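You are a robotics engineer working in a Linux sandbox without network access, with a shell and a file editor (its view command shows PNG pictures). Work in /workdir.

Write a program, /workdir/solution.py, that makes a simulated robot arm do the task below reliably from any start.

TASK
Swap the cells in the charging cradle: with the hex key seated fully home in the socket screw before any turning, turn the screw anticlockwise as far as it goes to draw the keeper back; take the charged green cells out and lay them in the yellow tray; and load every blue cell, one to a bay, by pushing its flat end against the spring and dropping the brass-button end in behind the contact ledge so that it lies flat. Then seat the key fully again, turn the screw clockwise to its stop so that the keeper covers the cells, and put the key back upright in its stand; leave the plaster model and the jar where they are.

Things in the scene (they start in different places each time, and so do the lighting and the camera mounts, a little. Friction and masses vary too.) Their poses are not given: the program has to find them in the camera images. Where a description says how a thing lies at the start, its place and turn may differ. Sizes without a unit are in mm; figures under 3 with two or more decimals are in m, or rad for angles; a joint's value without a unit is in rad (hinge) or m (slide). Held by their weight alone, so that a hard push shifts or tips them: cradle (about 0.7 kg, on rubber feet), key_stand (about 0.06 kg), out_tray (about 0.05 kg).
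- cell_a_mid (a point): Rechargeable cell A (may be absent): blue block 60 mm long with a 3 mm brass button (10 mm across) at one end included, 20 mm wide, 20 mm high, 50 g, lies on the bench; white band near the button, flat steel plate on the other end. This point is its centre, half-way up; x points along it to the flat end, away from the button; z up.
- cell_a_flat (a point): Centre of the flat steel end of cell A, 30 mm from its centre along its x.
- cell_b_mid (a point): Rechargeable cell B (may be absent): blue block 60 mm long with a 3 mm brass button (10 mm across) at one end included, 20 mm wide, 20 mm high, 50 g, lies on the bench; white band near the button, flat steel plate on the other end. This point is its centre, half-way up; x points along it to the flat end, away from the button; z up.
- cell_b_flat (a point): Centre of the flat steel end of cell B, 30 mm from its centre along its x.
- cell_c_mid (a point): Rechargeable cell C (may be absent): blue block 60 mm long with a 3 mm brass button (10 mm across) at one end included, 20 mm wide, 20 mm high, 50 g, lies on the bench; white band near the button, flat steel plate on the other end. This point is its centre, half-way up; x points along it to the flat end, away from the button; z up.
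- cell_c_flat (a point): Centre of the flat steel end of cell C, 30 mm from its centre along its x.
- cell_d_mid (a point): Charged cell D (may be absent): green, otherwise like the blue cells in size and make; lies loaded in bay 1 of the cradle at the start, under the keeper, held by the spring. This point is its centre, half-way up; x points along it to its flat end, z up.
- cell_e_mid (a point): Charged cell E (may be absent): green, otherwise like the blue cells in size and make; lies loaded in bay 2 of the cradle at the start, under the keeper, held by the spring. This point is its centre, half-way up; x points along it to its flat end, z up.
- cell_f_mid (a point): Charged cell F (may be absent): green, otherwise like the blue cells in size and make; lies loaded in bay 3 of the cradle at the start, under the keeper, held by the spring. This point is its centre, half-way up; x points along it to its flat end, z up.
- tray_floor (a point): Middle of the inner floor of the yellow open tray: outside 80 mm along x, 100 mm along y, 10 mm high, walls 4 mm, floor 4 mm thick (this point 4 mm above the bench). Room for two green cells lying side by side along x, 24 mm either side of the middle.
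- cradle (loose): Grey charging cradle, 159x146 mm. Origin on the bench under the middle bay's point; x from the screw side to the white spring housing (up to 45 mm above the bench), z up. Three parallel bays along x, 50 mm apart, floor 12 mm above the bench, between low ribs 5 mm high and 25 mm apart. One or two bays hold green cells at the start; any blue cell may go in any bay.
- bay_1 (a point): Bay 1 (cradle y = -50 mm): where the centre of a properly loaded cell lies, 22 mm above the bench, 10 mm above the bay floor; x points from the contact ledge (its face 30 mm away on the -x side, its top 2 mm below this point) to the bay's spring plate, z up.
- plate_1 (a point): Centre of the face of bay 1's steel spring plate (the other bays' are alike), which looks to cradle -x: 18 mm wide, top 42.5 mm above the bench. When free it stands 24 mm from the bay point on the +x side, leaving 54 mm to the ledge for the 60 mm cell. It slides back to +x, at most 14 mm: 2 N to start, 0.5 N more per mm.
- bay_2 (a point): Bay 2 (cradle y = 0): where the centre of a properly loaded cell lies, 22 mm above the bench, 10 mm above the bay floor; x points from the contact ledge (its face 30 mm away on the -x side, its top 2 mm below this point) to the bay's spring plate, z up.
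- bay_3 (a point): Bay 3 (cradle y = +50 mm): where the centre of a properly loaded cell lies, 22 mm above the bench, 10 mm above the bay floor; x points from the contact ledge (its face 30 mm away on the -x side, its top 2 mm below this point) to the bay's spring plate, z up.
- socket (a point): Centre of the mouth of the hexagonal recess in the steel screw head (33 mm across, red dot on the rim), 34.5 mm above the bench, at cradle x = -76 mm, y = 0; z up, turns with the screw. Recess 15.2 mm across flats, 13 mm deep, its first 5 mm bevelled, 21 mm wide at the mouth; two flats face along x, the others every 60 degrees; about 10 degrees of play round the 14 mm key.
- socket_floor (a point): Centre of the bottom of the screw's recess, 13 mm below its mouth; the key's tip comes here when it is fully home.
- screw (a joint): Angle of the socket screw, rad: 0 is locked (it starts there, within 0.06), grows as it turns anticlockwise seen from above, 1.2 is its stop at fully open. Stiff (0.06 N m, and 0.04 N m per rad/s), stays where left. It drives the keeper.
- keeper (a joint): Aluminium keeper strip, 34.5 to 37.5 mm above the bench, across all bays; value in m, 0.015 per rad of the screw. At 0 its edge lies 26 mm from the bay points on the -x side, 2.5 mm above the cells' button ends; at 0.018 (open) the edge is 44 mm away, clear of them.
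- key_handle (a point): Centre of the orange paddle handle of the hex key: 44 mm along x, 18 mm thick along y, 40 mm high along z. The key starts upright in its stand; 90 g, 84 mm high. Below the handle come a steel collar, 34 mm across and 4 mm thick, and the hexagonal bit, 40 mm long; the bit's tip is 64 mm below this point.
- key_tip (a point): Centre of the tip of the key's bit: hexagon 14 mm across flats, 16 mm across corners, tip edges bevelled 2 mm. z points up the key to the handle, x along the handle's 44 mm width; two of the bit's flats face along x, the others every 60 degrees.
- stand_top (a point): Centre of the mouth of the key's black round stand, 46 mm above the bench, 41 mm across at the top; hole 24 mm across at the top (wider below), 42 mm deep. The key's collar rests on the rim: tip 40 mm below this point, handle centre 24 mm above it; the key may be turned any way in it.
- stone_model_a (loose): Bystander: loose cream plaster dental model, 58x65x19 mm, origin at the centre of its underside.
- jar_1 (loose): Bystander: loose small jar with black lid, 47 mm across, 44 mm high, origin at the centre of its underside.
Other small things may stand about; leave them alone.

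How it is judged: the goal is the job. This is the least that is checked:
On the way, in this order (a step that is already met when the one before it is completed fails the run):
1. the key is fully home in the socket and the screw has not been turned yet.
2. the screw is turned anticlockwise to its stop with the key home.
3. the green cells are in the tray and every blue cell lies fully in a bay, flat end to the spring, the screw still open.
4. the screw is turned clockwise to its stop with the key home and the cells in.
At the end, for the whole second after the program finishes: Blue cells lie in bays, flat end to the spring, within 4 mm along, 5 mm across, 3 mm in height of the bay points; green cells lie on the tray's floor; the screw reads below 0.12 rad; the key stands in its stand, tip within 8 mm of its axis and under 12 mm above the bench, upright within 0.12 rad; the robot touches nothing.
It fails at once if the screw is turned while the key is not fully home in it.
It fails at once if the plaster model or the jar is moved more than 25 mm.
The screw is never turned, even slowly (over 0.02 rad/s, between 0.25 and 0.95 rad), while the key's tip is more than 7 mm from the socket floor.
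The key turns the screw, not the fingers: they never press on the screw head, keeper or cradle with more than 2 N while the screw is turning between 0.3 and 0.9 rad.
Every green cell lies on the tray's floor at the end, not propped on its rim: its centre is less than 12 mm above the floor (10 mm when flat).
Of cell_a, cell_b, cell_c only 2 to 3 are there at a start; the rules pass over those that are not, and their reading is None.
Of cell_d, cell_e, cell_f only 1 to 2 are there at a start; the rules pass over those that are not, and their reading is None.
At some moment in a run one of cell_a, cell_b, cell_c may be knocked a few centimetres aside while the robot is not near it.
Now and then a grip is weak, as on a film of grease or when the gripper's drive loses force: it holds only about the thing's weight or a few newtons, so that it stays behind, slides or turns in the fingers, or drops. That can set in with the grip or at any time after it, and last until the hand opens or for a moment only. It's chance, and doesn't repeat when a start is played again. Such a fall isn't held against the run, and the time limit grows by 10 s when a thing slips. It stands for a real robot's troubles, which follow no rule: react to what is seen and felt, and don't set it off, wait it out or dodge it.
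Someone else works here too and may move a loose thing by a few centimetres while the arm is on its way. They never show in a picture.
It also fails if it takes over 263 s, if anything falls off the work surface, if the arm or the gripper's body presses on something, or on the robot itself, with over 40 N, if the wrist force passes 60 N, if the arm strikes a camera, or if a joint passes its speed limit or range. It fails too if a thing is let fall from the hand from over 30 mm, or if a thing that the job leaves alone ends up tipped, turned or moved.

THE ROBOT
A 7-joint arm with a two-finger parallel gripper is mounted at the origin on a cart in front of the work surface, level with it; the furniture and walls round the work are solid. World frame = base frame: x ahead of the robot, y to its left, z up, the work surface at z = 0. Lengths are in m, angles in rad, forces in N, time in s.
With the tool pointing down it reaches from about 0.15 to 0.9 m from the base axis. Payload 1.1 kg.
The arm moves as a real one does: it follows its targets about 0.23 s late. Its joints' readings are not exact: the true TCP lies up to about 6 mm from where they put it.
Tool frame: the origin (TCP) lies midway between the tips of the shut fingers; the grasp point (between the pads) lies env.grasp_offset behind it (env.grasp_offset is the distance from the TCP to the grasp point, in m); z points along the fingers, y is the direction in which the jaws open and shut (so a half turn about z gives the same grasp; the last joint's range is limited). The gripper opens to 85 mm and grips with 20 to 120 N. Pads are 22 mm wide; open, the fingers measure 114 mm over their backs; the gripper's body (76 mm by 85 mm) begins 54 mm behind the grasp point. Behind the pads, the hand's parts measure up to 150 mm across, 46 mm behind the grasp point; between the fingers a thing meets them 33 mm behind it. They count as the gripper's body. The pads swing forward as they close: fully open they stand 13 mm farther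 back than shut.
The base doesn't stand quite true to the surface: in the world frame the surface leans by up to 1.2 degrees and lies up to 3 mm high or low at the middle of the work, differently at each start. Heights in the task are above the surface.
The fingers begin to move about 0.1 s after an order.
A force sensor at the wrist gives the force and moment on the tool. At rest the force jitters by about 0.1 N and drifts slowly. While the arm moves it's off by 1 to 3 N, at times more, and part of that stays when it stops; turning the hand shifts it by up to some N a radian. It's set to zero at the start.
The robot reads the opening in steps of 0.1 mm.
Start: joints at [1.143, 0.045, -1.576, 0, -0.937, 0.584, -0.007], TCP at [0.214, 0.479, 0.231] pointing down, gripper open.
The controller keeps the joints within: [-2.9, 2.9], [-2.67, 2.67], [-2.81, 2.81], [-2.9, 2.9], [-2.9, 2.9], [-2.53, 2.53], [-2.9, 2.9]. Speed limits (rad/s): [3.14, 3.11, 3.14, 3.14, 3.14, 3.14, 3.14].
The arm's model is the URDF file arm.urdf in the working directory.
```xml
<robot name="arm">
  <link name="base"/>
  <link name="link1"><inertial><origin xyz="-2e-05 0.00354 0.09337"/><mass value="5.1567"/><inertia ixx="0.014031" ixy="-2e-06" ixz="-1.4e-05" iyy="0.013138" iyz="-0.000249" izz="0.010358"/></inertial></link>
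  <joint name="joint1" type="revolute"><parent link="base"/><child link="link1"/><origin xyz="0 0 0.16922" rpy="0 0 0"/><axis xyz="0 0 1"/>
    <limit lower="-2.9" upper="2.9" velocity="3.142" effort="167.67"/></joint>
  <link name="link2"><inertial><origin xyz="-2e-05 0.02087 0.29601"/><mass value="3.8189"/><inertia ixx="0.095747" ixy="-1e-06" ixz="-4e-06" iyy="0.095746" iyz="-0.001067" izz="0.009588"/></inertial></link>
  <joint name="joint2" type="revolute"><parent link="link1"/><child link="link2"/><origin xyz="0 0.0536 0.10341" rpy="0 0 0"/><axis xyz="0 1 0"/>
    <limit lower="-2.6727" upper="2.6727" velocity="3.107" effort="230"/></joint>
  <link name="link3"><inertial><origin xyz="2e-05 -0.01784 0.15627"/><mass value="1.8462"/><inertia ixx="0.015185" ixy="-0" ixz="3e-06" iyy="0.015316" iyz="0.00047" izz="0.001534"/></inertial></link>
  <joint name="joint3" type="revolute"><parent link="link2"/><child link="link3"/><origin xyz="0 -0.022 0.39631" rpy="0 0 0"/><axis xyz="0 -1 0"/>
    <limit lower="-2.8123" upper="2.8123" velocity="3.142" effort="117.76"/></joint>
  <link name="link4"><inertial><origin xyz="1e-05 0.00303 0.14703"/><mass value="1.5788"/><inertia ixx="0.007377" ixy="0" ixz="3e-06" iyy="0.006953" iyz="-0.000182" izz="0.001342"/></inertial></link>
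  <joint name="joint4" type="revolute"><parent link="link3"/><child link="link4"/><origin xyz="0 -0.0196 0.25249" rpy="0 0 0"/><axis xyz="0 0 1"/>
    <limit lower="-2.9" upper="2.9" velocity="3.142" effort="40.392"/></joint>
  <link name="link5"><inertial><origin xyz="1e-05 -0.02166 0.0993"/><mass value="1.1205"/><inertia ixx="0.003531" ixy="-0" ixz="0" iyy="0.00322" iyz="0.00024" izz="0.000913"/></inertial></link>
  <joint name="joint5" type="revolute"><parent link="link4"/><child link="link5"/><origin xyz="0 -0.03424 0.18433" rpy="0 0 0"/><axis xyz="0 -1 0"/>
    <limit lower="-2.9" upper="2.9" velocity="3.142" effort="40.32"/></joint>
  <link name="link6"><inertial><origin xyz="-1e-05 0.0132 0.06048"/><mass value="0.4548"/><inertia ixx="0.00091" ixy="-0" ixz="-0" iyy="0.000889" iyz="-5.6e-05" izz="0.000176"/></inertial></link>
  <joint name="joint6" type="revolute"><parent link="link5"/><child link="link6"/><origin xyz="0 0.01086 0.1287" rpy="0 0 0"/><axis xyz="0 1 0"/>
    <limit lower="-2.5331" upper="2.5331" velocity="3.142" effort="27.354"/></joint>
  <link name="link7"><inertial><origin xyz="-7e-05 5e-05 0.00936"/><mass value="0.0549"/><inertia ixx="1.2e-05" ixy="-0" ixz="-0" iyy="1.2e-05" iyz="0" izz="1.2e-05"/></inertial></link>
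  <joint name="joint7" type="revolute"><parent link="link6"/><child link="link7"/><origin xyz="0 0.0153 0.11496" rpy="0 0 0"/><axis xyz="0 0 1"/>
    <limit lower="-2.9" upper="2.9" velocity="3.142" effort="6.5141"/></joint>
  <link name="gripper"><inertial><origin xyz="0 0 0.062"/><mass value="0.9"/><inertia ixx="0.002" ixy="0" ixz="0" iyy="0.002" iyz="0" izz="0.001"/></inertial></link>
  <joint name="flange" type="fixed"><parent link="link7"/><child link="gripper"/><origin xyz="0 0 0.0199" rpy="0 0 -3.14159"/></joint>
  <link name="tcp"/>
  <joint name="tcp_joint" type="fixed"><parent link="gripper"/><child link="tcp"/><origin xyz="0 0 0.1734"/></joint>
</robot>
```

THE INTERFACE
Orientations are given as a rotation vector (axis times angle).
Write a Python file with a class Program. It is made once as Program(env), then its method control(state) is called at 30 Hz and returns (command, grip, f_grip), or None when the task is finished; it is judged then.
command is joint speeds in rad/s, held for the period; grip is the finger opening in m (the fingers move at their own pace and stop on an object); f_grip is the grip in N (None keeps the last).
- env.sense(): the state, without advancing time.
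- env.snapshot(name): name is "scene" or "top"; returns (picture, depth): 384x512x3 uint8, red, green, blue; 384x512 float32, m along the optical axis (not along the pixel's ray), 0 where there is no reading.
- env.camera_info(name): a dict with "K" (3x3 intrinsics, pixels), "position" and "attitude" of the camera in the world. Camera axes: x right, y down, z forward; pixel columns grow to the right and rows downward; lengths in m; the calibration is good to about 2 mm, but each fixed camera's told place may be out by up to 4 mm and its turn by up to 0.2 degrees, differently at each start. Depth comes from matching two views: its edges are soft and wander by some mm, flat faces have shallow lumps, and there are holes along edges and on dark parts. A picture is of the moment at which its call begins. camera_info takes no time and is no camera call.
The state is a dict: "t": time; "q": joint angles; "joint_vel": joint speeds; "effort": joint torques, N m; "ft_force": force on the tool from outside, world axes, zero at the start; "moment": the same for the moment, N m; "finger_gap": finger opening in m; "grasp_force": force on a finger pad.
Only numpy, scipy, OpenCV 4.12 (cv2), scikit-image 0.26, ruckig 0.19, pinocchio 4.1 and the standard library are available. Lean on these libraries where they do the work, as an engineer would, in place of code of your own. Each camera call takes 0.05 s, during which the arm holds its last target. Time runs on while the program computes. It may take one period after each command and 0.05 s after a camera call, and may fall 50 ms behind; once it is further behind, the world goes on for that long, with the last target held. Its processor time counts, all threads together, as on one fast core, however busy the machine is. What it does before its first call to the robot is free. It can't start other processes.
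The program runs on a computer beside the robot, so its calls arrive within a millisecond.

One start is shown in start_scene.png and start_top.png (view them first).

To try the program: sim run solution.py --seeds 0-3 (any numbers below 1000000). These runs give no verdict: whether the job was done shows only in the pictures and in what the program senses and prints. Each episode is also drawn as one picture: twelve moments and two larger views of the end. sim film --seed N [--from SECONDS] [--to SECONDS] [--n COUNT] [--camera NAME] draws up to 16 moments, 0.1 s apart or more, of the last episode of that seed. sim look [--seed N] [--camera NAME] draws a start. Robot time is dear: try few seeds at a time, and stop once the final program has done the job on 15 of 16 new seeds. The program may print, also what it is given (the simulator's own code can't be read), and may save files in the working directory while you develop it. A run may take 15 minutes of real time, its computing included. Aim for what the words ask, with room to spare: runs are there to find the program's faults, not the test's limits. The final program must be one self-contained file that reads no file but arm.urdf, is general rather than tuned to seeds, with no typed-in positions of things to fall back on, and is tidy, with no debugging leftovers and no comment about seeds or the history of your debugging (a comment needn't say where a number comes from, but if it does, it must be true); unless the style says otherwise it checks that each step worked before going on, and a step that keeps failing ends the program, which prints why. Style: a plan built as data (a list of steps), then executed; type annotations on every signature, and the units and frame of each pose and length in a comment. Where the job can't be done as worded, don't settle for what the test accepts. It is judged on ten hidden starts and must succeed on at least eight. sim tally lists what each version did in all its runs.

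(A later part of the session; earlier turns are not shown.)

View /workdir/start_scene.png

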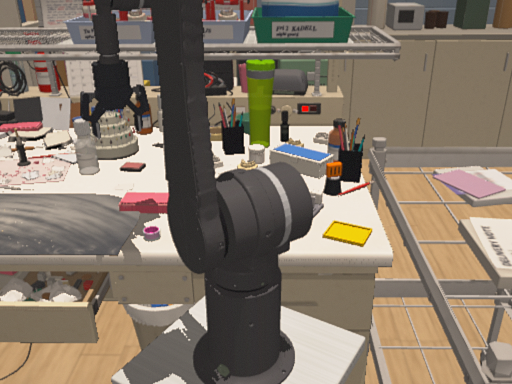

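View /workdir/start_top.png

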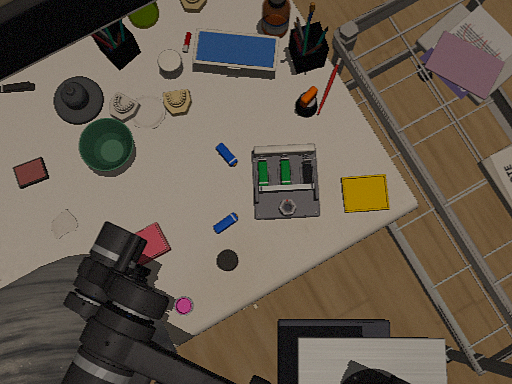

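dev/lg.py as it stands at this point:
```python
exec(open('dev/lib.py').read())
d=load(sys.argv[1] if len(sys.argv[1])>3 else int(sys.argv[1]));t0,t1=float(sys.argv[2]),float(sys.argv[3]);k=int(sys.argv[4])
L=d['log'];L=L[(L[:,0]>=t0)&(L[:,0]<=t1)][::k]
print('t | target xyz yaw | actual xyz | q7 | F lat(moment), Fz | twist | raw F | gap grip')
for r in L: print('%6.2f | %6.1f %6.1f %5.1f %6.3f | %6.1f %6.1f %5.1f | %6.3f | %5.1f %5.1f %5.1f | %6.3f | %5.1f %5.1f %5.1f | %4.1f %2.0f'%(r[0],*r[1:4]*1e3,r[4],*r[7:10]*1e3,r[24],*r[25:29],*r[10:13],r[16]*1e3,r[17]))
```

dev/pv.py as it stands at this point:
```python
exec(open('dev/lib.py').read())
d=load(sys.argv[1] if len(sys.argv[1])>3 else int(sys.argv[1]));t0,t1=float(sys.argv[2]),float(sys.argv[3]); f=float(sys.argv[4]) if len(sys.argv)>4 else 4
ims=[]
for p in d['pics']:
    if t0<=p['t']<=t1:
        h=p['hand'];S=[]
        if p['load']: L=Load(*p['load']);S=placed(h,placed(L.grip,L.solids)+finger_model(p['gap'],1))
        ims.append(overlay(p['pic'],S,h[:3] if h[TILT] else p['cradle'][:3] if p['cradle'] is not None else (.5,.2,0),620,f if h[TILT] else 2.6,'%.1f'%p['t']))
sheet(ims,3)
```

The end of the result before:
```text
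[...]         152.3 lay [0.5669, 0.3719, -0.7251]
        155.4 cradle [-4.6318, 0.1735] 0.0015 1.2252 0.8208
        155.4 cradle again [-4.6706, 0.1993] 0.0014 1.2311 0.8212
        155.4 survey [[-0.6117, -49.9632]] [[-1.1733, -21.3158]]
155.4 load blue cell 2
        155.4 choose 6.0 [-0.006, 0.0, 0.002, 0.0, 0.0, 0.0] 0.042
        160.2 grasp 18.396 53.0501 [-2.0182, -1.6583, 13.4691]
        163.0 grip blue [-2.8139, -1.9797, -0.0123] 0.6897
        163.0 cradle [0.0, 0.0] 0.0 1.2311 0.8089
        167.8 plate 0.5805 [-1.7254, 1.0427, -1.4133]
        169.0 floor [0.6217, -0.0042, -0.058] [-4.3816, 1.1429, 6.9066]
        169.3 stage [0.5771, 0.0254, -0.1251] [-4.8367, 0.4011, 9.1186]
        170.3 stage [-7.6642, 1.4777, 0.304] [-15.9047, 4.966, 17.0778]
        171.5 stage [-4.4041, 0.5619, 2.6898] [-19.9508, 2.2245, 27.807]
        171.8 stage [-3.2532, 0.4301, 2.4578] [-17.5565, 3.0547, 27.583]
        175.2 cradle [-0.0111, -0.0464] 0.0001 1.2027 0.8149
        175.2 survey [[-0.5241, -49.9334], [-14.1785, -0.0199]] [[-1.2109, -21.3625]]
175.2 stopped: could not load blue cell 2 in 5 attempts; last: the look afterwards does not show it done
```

```bash
cd /workdir; python dev/lg.py -1 74.2 79 2 | cut -c1-130; python dev/lg.py -1 96.4 100 3 | cut -c1-130; python dev/pv.py -1 80 112 9
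```

View /workdir/pics/a.png

```text
t | target xyz yaw | actual xyz | q7 | F lat(moment), Fz | twist | raw F | gap grip
 74.22 |  486.5  144.1  31.7 -0.192 |  486.9  144.8  33.1 |  0.353 |  -2.0   1.2  -0.9 | -0.022 |  -1.2   0.0  -1.6 | 18.4 51
 74.29 |  486.5  144.1  31.1 -0.192 |  487.0  144.8  33.1 |  0.353 |  -2.1   1.5  -0.4 | -0.019 |  -1.1   0.2  -1.2 | 18.4 51
 74.36 |  486.5  144.1  30.5 -0.192 |  487.0  144.7  33.1 |  0.353 |  -2.0   1.4  -0.5 | -0.020 |  -1.4  -0.1  -1.3 | 18.4 51
 74.42 |  486.5  144.1  29.9 -0.192 |  487.0  144.6  33.1 |  0.353 |  -2.0   1.6  -0.2 | -0.017 |  -1.4   0.3  -0.9 | 18.4 51
 74.49 |  486.5  144.1  29.3 -0.192 |  487.1  144.6  33.1 |  0.353 |  -2.2   1.3  -0.1 | -0.018 |  -1.8   0.1  -0.9 | 18.4 51
 74.56 |  486.5  144.1  28.7 -0.192 |  487.5  144.6  33.0 |  0.353 |  -2.7   0.4   1.1 |  0.015 |  -1.6  -0.6   0.3 | 18.4 51
 74.62 |  486.5  144.1  28.1 -0.192 |  487.8  144.5  32.8 |  0.353 |  -2.9   0.4   1.6 | -0.003 |  -1.5  -1.1   0.8 | 18.4 52
 74.69 |  486.5  144.1  27.5 -0.192 |  488.0  144.5  32.3 |  0.353 |  -2.9   0.6   1.6 |  0.001 |  -1.3  -0.4   0.8 | 18.4 52
 74.76 |  486.5  144.1  26.9 -0.192 |  487.8  144.4  31.3 |  0.353 |  -2.9   0.5   1.2 |  0.023 |  -2.0  -0.3   0.4 | 18.4 52
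 74.83 |  486.5  144.1  26.3 -0.192 |  487.6  144.4  30.2 |  0.353 |  -2.7   0.5   0.9 |  0.005 |  -2.0  -0.6   0.1 | 18.4 52
 74.89 |  486.5  144.1  25.7 -0.192 |  487.5  144.3  29.2 |  0.353 |  -2.6   0.5   1.1 |  0.010 |  -1.4  -0.6   0.4 | 18.4 52
 74.96 |  486.5  144.1  25.1 -0.192 |  487.4  144.2  28.3 |  0.353 |  -2.6   0.5   0.5 |  0.004 |  -1.8  -0.5  -0.2 | 18.4 52
 75.03 |  486.5  144.1  24.5 -0.192 |  487.3  144.2  27.6 |  0.353 |  -3.1   0.8   2.4 | -0.005 |  -1.6  -0.4   1.6 | 18.4 52
 75.09 |  486.5  144.1  30.3 -0.192 |  487.2  144.2  27.3 |  0.352 |  -4.7   1.5   8.3 | -0.008 |  -2.5   0.3   7.6 | 18.4 52
 75.16 |  486.5  144.1  27.4 -0.192 |  487.2  144.2  27.2 |  0.352 |  -4.8   1.6   8.8 | -0.018 |  -2.1   0.5   8.1 | 18.4 52
 75.22 |  486.5  144.1  27.0 -0.192 |  487.2  144.2  27.2 |  0.352 |  -4.9   1.7   9.0 | -0.017 |  -2.0   0.4   8.2 | 18.4 52
 75.29 |  486.5  144.1  26.8 -0.192 |  487.2  144.2  27.2 |  0.352 |  -4.8   1.7   8.8 | -0.023 |  -2.3   0.2   8.1 | 18.4 52
 75.36 |  486.5  144.1  26.7 -0.192 |  487.2  144.2  27.2 |  0.352 |  -4.8   1.7   8.9 | -0.020 |  -2.3   0.2   8.2 | 18.4 52
 75.42 |  486.5  144.1  26.6 -0.192 |  487.2  144.2  27.2 |  0.352 |  -4.8   1.7   8.6 | -0.008 |  -2.2   0.3   7.8 | 18.4 52
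 75.49 |  486.8  144.0  26.6 -0.192 |  487.2  144.2  27.2 |  0.352 |  -4.8   1.7   9.1 |  0.002 |  -2.1   0.2   8.3 | 18.4 52
 75.56 |  487.4  143.9  26.5 -0.192 |  487.2  144.2  27.2 |  0.352 |  -4.8   1.7   8.9 | -0.019 |  -2.3   0.3   8.2 | 18.4 52
 75.62 |  488.1  143.8  26.4 -0.192 |  487.2  144.2  27.2 |  0.352 |  -4.8   1.7   8.9 | -0.006 |  -2.0   0.2   8.1 | 18.4 52
 75.69 |  488.7  143.6  26.3 -0.192 |  487.2  144.2  27.2 |  0.352 |  -4.9   1.7   8.8 | -0.008 |  -2.3  -0.1   8.1 | 18.4 52
 75.76 |  489.3  143.5  26.4 -0.192 |  487.2  144.2  27.2 |  0.352 |  -6.2   1.4  10.0 |  0.015 |  -3.3   0.1   9.2 | 18.4 53
 75.83 |  489.9  143.4  26.5 -0.192 |  487.2  144.2  27.1 |  0.352 |  -7.3   1.8  12.6 |  0.017 |  -4.1   0.1  11.9 | 18.4 53
 75.89 |  490.6  143.3  26.9 -0.192 |  487.1  144.2  26.9 |  0.352 |  -9.0   2.2  15.8 |  0.000 |  -4.9   0.4  15.0 | 18.4 53
 75.96 |  491.2  143.2  27.3 -0.192 |  487.1  144.2  26.8 |  0.353 | -10.5   2.8  18.6 |  0.013 |  -5.8   1.1  17.8 | 18.4 53
 76.03 |  491.8  143.0  27.6 -0.192 |  487.1  144.2  26.8 |  0.353 | -11.3   2.9  18.6 |  0.018 |  -6.8   0.9  17.9 | 18.4 53
 76.09 |  492.4  142.9  27.6 -0.192 |  487.2  144.2  26.9 |  0.354 | -11.9   2.9  17.5 |  0.007 |  -7.4   1.1  16.7 | 18.4 53
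 76.16 |  493.1  142.8  27.5 -0.192 |  487.2  144.2  26.9 |  0.354 | -12.3   3.2  16.2 |  0.011 |  -8.0   1.2  15.4 | 18.4 53
 76.22 |  493.7  142.7  27.4 -0.192 |  487.3  144.2  26.9 |  0.355 | -13.3   4.7  15.8 | -0.018 |  -8.6   2.6  15.1 | 18.4 53
 76.29 |  494.3  142.6  27.3 -0.192 |  487.4  144.1  26.9 |  0.355 | -14.0   5.1  16.0 | -0.009 |  -9.1   3.3  15.2 | 18.4 53
 76.36 |  494.9  142.4  27.2 -0.192 |  487.6  144.0  26.9 |  0.356 | -14.8   5.6  16.7 | -0.015 |  -9.9   3.6  15.9 | 18.4 53
 76.42 |  495.6  142.3  27.2 -0.192 |  487.8  143.9  26.8 |  0.356 | -14.8   5.4  16.8 | -0.013 |  -9.9   3.4  16.1 | 18.4 53
 76.49 |  495.6  142.3  27.1 -0.192 |  488.1  143.7  26.8 |  0.357 | -16.1   5.8  17.3 | -0.028 | -11.1   3.4  16.6 | 18.4 53
 76.56 |  495.7  142.3  26.9 -0.192 |  488.4  143.6  26.7 |  0.357 | -16.6   5.7  17.4 | -0.005 | -11.4   3.4  16.6 | 18.4 53
 76.62 |  495.7  142.3  26.8 -0.192 |  488.6  143.5  26.7 |  0.358 | -17.3   6.0  18.9 |  0.000 | -12.4   3.6  18.2 | 18.4 53
 76.69 |  495.8  142.3  26.8 -0.192 |  488.6  143.5  26.5 |  0.360 | -18.2   6.3  20.1 |  0.010 | -12.7   3.9  19.3 | 18.4 53
 76.76 |  495.9  142.2  26.6 -0.192 |  488.7  143.4  26.4 |  0.363 | -17.2   5.7  19.0 | -0.000 | -11.9   2.7  18.2 | 18.4 53
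 76.83 |  496.0  142.2  26.4 -0.192 |  488.9  143.3  26.2 |  0.366 | -17.9   5.7  19.7 |  0.017 | -12.7   3.1  18.9 | 18.4 53
 76.89 |  496.1  142.2  26.1 -0.192 |  489.0  143.2  26.0 |  0.370 | -17.8   5.9  19.4 |  0.007 | -13.4   3.3  18.6 | 18.4 53
 76.96 |  496.2  142.2  25.8 -0.192 |  489.1  143.2  25.8 |  0.374 | -17.8   5.8  18.9 |  0.023 | -13.0   3.6  18.2 | 18.4 53
 77.03 |  496.3  142.2  25.6 -0.192 |  489.2  143.1  25.6 |  0.378 | -17.8   5.1  19.3 |  0.020 | -12.9   3.0  18.5 | 18.4 53
 77.09 |  496.3  142.2  25.5 -0.192 |  489.3  143.1  25.4 |  0.382 | -18.6   5.5  22.5 |  0.007 | -13.2   3.1  21.8 | 18.4 54
 77.16 |  496.4  142.1  25.5 -0.192 |  489.3  143.1  25.4 |  0.386 | -19.7   5.9  23.2 |  0.033 | -13.7   3.1  22.5 | 18.4 54
 77.22 |  496.5  142.1  25.4 -0.192 |  489.4  143.1  25.4 |  0.391 | -20.7   6.1  25.6 |  0.034 | -13.7   4.0  24.8 | 18.4 54
 77.29 |  496.7  142.1  25.2 -0.192 |  489.5  143.0  25.4 |  0.396 | -21.8   6.4  27.0 |  0.020 | -14.0   3.0  26.3 | 18.4 54
 77.36 |  496.8  142.1  24.9 -0.192 |  489.6  143.0  25.5 |  0.401 | -22.4   6.0  28.2 |  0.016 | -13.3   2.9  27.5 | 18.4 55
 77.42 |  496.9  142.1  24.7 -0.192 |  490.7  142.8  25.3 |  0.406 | -21.1   6.4  27.6 | -0.012 | -12.9   3.1  26.9 | 18.4 55
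 77.49 |  497.0  142.0  24.2 -0.192 |  491.6  142.6  25.1 |  0.412 | -19.3   5.7  27.7 | -0.028 | -11.2   2.7  27.0 | 18.4 55
 77.56 |  497.1  142.0  24.1 -0.192 |  492.1  142.5  25.0 |  0.416 | -20.0   4.1  27.7 |  0.093 | -12.7   1.1  26.9 | 18.4 55
 77.62 |  497.2  142.0  23.8 -0.192 |  492.6  142.4  24.9 |  0.423 | -19.3   3.9  28.7 | -0.005 | -12.5   1.3  28.0 | 18.4 56
 77.69 |  497.2  142.0  23.2 -0.192 |  494.1  142.2  24.3 |  0.428 |  -9.3   0.5   9.5 |  0.021 |  -6.5  -0.7   8.7 | 18.4 54
 77.76 |  497.2  142.0  23.4 -0.192 |  494.5  142.1  23.5 |  0.434 | -11.1   2.1  21.9 |  0.018 |  -9.6  -0.1  21.1 | 18.4 55
 77.83 |  497.2  142.0  23.4 -0.192 |  494.5  142.1  23.5 |  0.438 | -11.6   2.8  20.4 |  0.008 |  -9.9   1.2  19.7 | 18.4 55
 77.89 |  497.2  142.0  23.5 -0.192 |  494.4  142.1  23.3 |  0.441 | -12.0   2.8  21.8 |  0.024 | -10.3   0.5  21.0 | 18.4 55
 77.96 |  497.2  142.0  23.6 -0.192 |  494.4  142.2  23.3 |  0.442 | -12.4   2.9  22.5 |  0.011 | -10.7   1.0  21.7 | 18.4 55
 78.03 |  497.1  142.0  23.6 -0.192 |  494.4  142.2  23.2 |  0.443 | -12.7   2.8  22.9 |  0.028 | -11.0   0.9  22.1 | 18.4 55
 78.09 |  496.6  142.1  23.6 -0.192 |  494.3  142.2  23.2 |  0.444 | -12.9   2.9  22.9 |  0.024 | -11.4   1.3  22.1 | 18.4 55
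 78.16 |  495.8  142.3  23.6 -0.192 |  494.3  142.2  23.2 |  0.445 | -12.6   2.9  22.6 |  0.014 | -11.0   1.0  21.9 | 18.4 55
 78.22 |  495.3  142.4  23.6 -0.192 |  494.3  142.2  23.2 |  0.445 | -12.1   2.7  22.0 |  0.027 | -10.7   1.0  21.2 | 18.4 55
 78.29 |  495.3  142.4  23.6 -0.192 |  494.3  142.2  23.2 |  0.445 | -11.3   2.1  21.1 |  0.021 |  -9.8   0.6  20.3 | 18.4 55
 78.36 |  495.3  142.4  23.6 -0.192 |  494.3  142.2  23.2 |  0.446 | -10.3   1.8  20.4 |  0.007 |  -9.0   0.4  19.7 | 18.4 55
 78.42 |  495.3  142.4  23.6 -0.192 |  494.3  142.2  23.2 |  0.446 |  -9.7   1.7  19.7 |  0.007 |  -8.1   0.0  18.9 | 18.4 55
 78.49 |  495.3  142.4  23.6 -0.192 |  496.8  142.3  22.7 |  0.446 |  -0.6   0.2   0.9 | -0.016 |   1.4  -1.8   0.1 | 26.7  0
 78.56 |  495.3  142.4  23.6 -0.192 |  497.1  141.9  22.4 |  0.447 |  -1.0   0.0   0.8 | -0.010 |   1.0  -1.9   0.1 | 29.9  0
 78.62 |  495.3  142.4  23.6 -0.192 |  496.8  141.7  22.2 |  0.447 |  -1.0   0.2   0.5 | -0.001 |   0.7  -1.6  -0.3 | 29.9  0
 78.69 |  495.3  142.4  23.9 -0.192 |  496.7  141.9  22.4 |  0.447 |  -1.1   0.3   0.6 | -0.001 |   0.6  -0.8  -0.2 | 29.9  0
 78.76 |  495.3  142.4  25.7 -0.192 |  496.8  142.2  22.8 |  0.448 |  -1.1   0.2   0.8 | -0.009 |   0.7  -0.8   0.1 | 29.9  0
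 78.83 |  495.3  142.4  29.0 -0.192 |  497.1  142.5  23.5 |  0.448 |  -0.9   0.1   1.0 | -0.009 |   1.1  -1.2   0.2 | 29.9  0
 78.89 |  495.3  142.4  32.1 -0.192 |  497.4  142.7  24.3 |  0.448 |  -1.0   0.2   0.8 |  0.013 |   1.2  -1.0   0.1 | 29.9  0
 78.96 |  495.3  142.4  33.5 -0.192 |  497.0  142.7  25.6 |  0.448 |  -1.1   0.3   1.0 |  0.001 |   0.7  -0.8   0.2 | 29.9  0
t | target xyz yaw | actual xyz | q7 | F lat(moment), Fz | twist | raw F | gap grip
 96.42 |  495.3  193.2  27.7 -0.193 |  495.9  193.3  27.5 |  0.424 |  -4.7   1.5   7.7 | -0.016 |  -2.2  -0.2   6.8 | 18.4 52
 96.52 |  495.3  193.2  27.1 -0.193 |  495.9  193.3  27.5 |  0.424 |  -4.6   1.4   7.4 |  0.007 |  -2.5  -0.1   6.4 | 18.4 52
 96.62 |  495.3  193.2  26.8 -0.193 |  495.9  193.3  27.5 |  0.424 |  -4.7   1.5   7.6 | -0.005 |  -2.3  -0.2   6.6 | 18.4 52
 96.72 |  495.3  193.2  26.7 -0.193 |  495.9  193.3  27.5 |  0.424 |  -4.7   1.5   7.6 | -0.020 |  -2.5  -0.1   6.6 | 18.4 52
 96.82 |  496.2  193.0  26.6 -0.193 |  495.9  193.3  27.5 |  0.424 |  -4.6   1.5   7.9 |  0.007 |  -2.4  -0.3   6.9 | 18.4 52
 96.92 |  497.2  192.9  26.5 -0.193 |  495.9  193.3  27.5 |  0.424 |  -5.0   1.4   7.8 |  0.003 |  -2.6  -0.3   6.8 | 18.4 52
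 97.02 |  498.1  192.7  26.5 -0.193 |  495.9  193.3  27.5 |  0.424 |  -7.0   1.0   9.4 |  0.023 |  -4.2  -0.8   8.4 | 18.4 52
 97.12 |  499.0  192.5  26.9 -0.193 |  495.9  193.3  27.3 |  0.424 |  -8.8   1.9  13.9 |  0.005 |  -4.8  -0.5  13.0 | 18.4 53
 97.22 |  500.0  192.3  27.5 -0.193 |  495.8  193.3  27.1 |  0.425 | -11.1   2.7  18.1 | -0.006 |  -6.4   0.1  17.1 | 18.4 53
 97.32 |  500.9  192.1  28.0 -0.193 |  495.9  193.3  27.1 |  0.426 | -12.2   3.0  18.7 |  0.021 |  -7.4   0.7  17.7 | 18.4 53
 97.42 |  501.8  192.0  27.9 -0.193 |  495.9  193.3  27.2 |  0.427 | -12.9   3.8  16.8 |  0.007 |  -8.1   1.6  15.9 | 18.4 53
 97.52 |  502.8  191.8  27.7 -0.193 |  496.1  193.2  27.2 |  0.428 | -14.0   5.0  16.3 | -0.006 |  -9.2   2.6  15.3 | 18.4 53
 97.62 |  503.7  191.6  27.5 -0.193 |  496.5  193.0  27.1 |  0.428 | -14.6   5.0  16.4 | -0.015 |  -9.5   2.6  15.4 | 18.4 53
 97.72 |  504.3  191.5  27.5 -0.193 |  496.9  192.8  27.1 |  0.429 | -15.1   5.1  16.9 | -0.014 | -10.1   3.0  15.9 | 18.4 53
 97.82 |  504.4  191.4  27.2 -0.193 |  497.4  192.7  27.0 |  0.430 | -15.8   5.1  17.1 | -0.014 | -10.4   2.7  16.1 | 18.4 53
 97.92 |  504.5  191.4  26.9 -0.193 |  497.7  192.6  26.8 |  0.433 | -17.6   5.9  18.8 | -0.016 | -12.0   3.3  17.8 | 18.4 53
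 98.02 |  504.7  191.4  26.7 -0.193 |  497.7  192.6  26.6 |  0.437 | -17.9   5.4  19.1 |  0.010 | -12.4   3.1  18.1 | 18.4 53
 98.12 |  504.8  191.4  26.3 -0.193 |  497.9  192.4  26.3 |  0.442 | -17.6   5.0  18.6 |  0.006 | -11.9   2.8  17.6 | 18.4 53
 98.22 |  504.9  191.4  25.9 -0.193 |  498.0  192.3  26.0 |  0.449 | -18.0   6.3  19.3 |  0.001 | -12.5   3.7  18.3 | 18.4 53
 98.32 |  505.0  191.3  25.6 -0.193 |  498.1  192.3  25.7 |  0.456 | -17.2   4.8  20.5 |  0.018 | -12.4   2.7  19.5 | 18.4 53
 98.42 |  505.2  191.3  25.6 -0.193 |  498.3  192.2  25.6 |  0.463 | -19.9   5.7  23.6 |  0.014 | -13.5   2.7  22.6 | 18.4 54
 98.52 |  505.3  191.3  25.3 -0.193 |  498.4  192.2  25.6 |  0.471 | -21.3   6.0  25.3 |  0.009 | -13.6   3.8  24.3 | 18.4 54
 98.62 |  505.5  191.2  25.0 -0.193 |  498.5  192.2  25.7 |  0.480 | -23.0   6.4  28.1 |  0.038 | -13.5   3.4  27.2 | 18.4 54
 98.72 |  505.7  191.2  24.6 -0.193 |  499.4  192.0  25.5 |  0.489 | -22.1   5.4  28.3 |  0.013 | -13.5   2.4  27.3 | 18.4 55
 98.82 |  505.8  191.2  24.1 -0.193 |  500.5  191.9  25.3 |  0.498 | -15.9   1.0  22.6 | -0.116 |  -9.2  -1.5  21.6 | 18.4 55
 98.92 |  506.0  191.1  23.9 -0.193 |  501.4  191.8  25.1 |  0.508 | -17.4   0.7  26.0 | -0.129 | -11.4  -1.4  25.0 | 18.4 55
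 99.02 |  506.0  191.1  23.9 -0.193 |  502.2  191.7  24.9 |  0.518 | -18.2   1.3  28.0 | -0.114 | -11.8  -0.3  27.0 | 18.4 56
 99.12 |  506.0  191.1  23.9 -0.193 |  502.3  191.7  24.9 |  0.524 | -19.0   3.7  31.0 | -0.130 | -12.1   1.2  30.0 | 18.4 56
 99.22 |  506.0  191.1  23.9 -0.193 |  502.9  191.5  24.7 |  0.528 | -17.7   4.3  30.8 | -0.146 | -12.2   1.6  29.8 | 18.4 56
 99.32 |  505.6  191.2  23.9 -0.193 |  502.9  191.5  24.7 |  0.529 | -18.1   2.7  30.3 | -0.118 | -12.4   0.3  29.4 | 18.4 56
 99.42 |  504.5  191.4  23.9 -0.193 |  502.9  191.5  24.7 |  0.530 | -18.2   2.7  30.9 | -0.118 | -12.1   0.4  29.9 | 18.4 56
 99.52 |  504.0  191.5  23.9 -0.193 |  502.9  191.5  24.7 |  0.531 | -17.3   2.1  30.3 | -0.114 | -11.5  -0.2  29.3 | 18.4 56
 99.62 |  504.0  191.5  23.9 -0.193 |  502.8  191.6  24.7 |  0.532 | -16.0   1.6  29.4 | -0.119 | -10.5  -1.0  28.4 | 18.4 56
 99.72 |  504.0  191.5  23.9 -0.193 |  504.2  191.7  24.2 |  0.532 |  -1.8  -0.1   0.1 | -0.014 |  -0.8  -1.7  -0.9 | 21.9  0
 99.82 |  504.0  191.5  23.9 -0.193 |  506.3  191.4  23.3 |  0.532 |  -1.2   0.1   0.7 | -0.008 |   0.6  -1.5  -0.3 | 29.9  0
 99.92 |  504.0  191.5  23.9 -0.193 |  505.7  191.1  22.8 |  0.532 |  -1.1   0.2   0.8 |  0.000 |   0.9  -1.4  -0.2 | 29.9  0
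```

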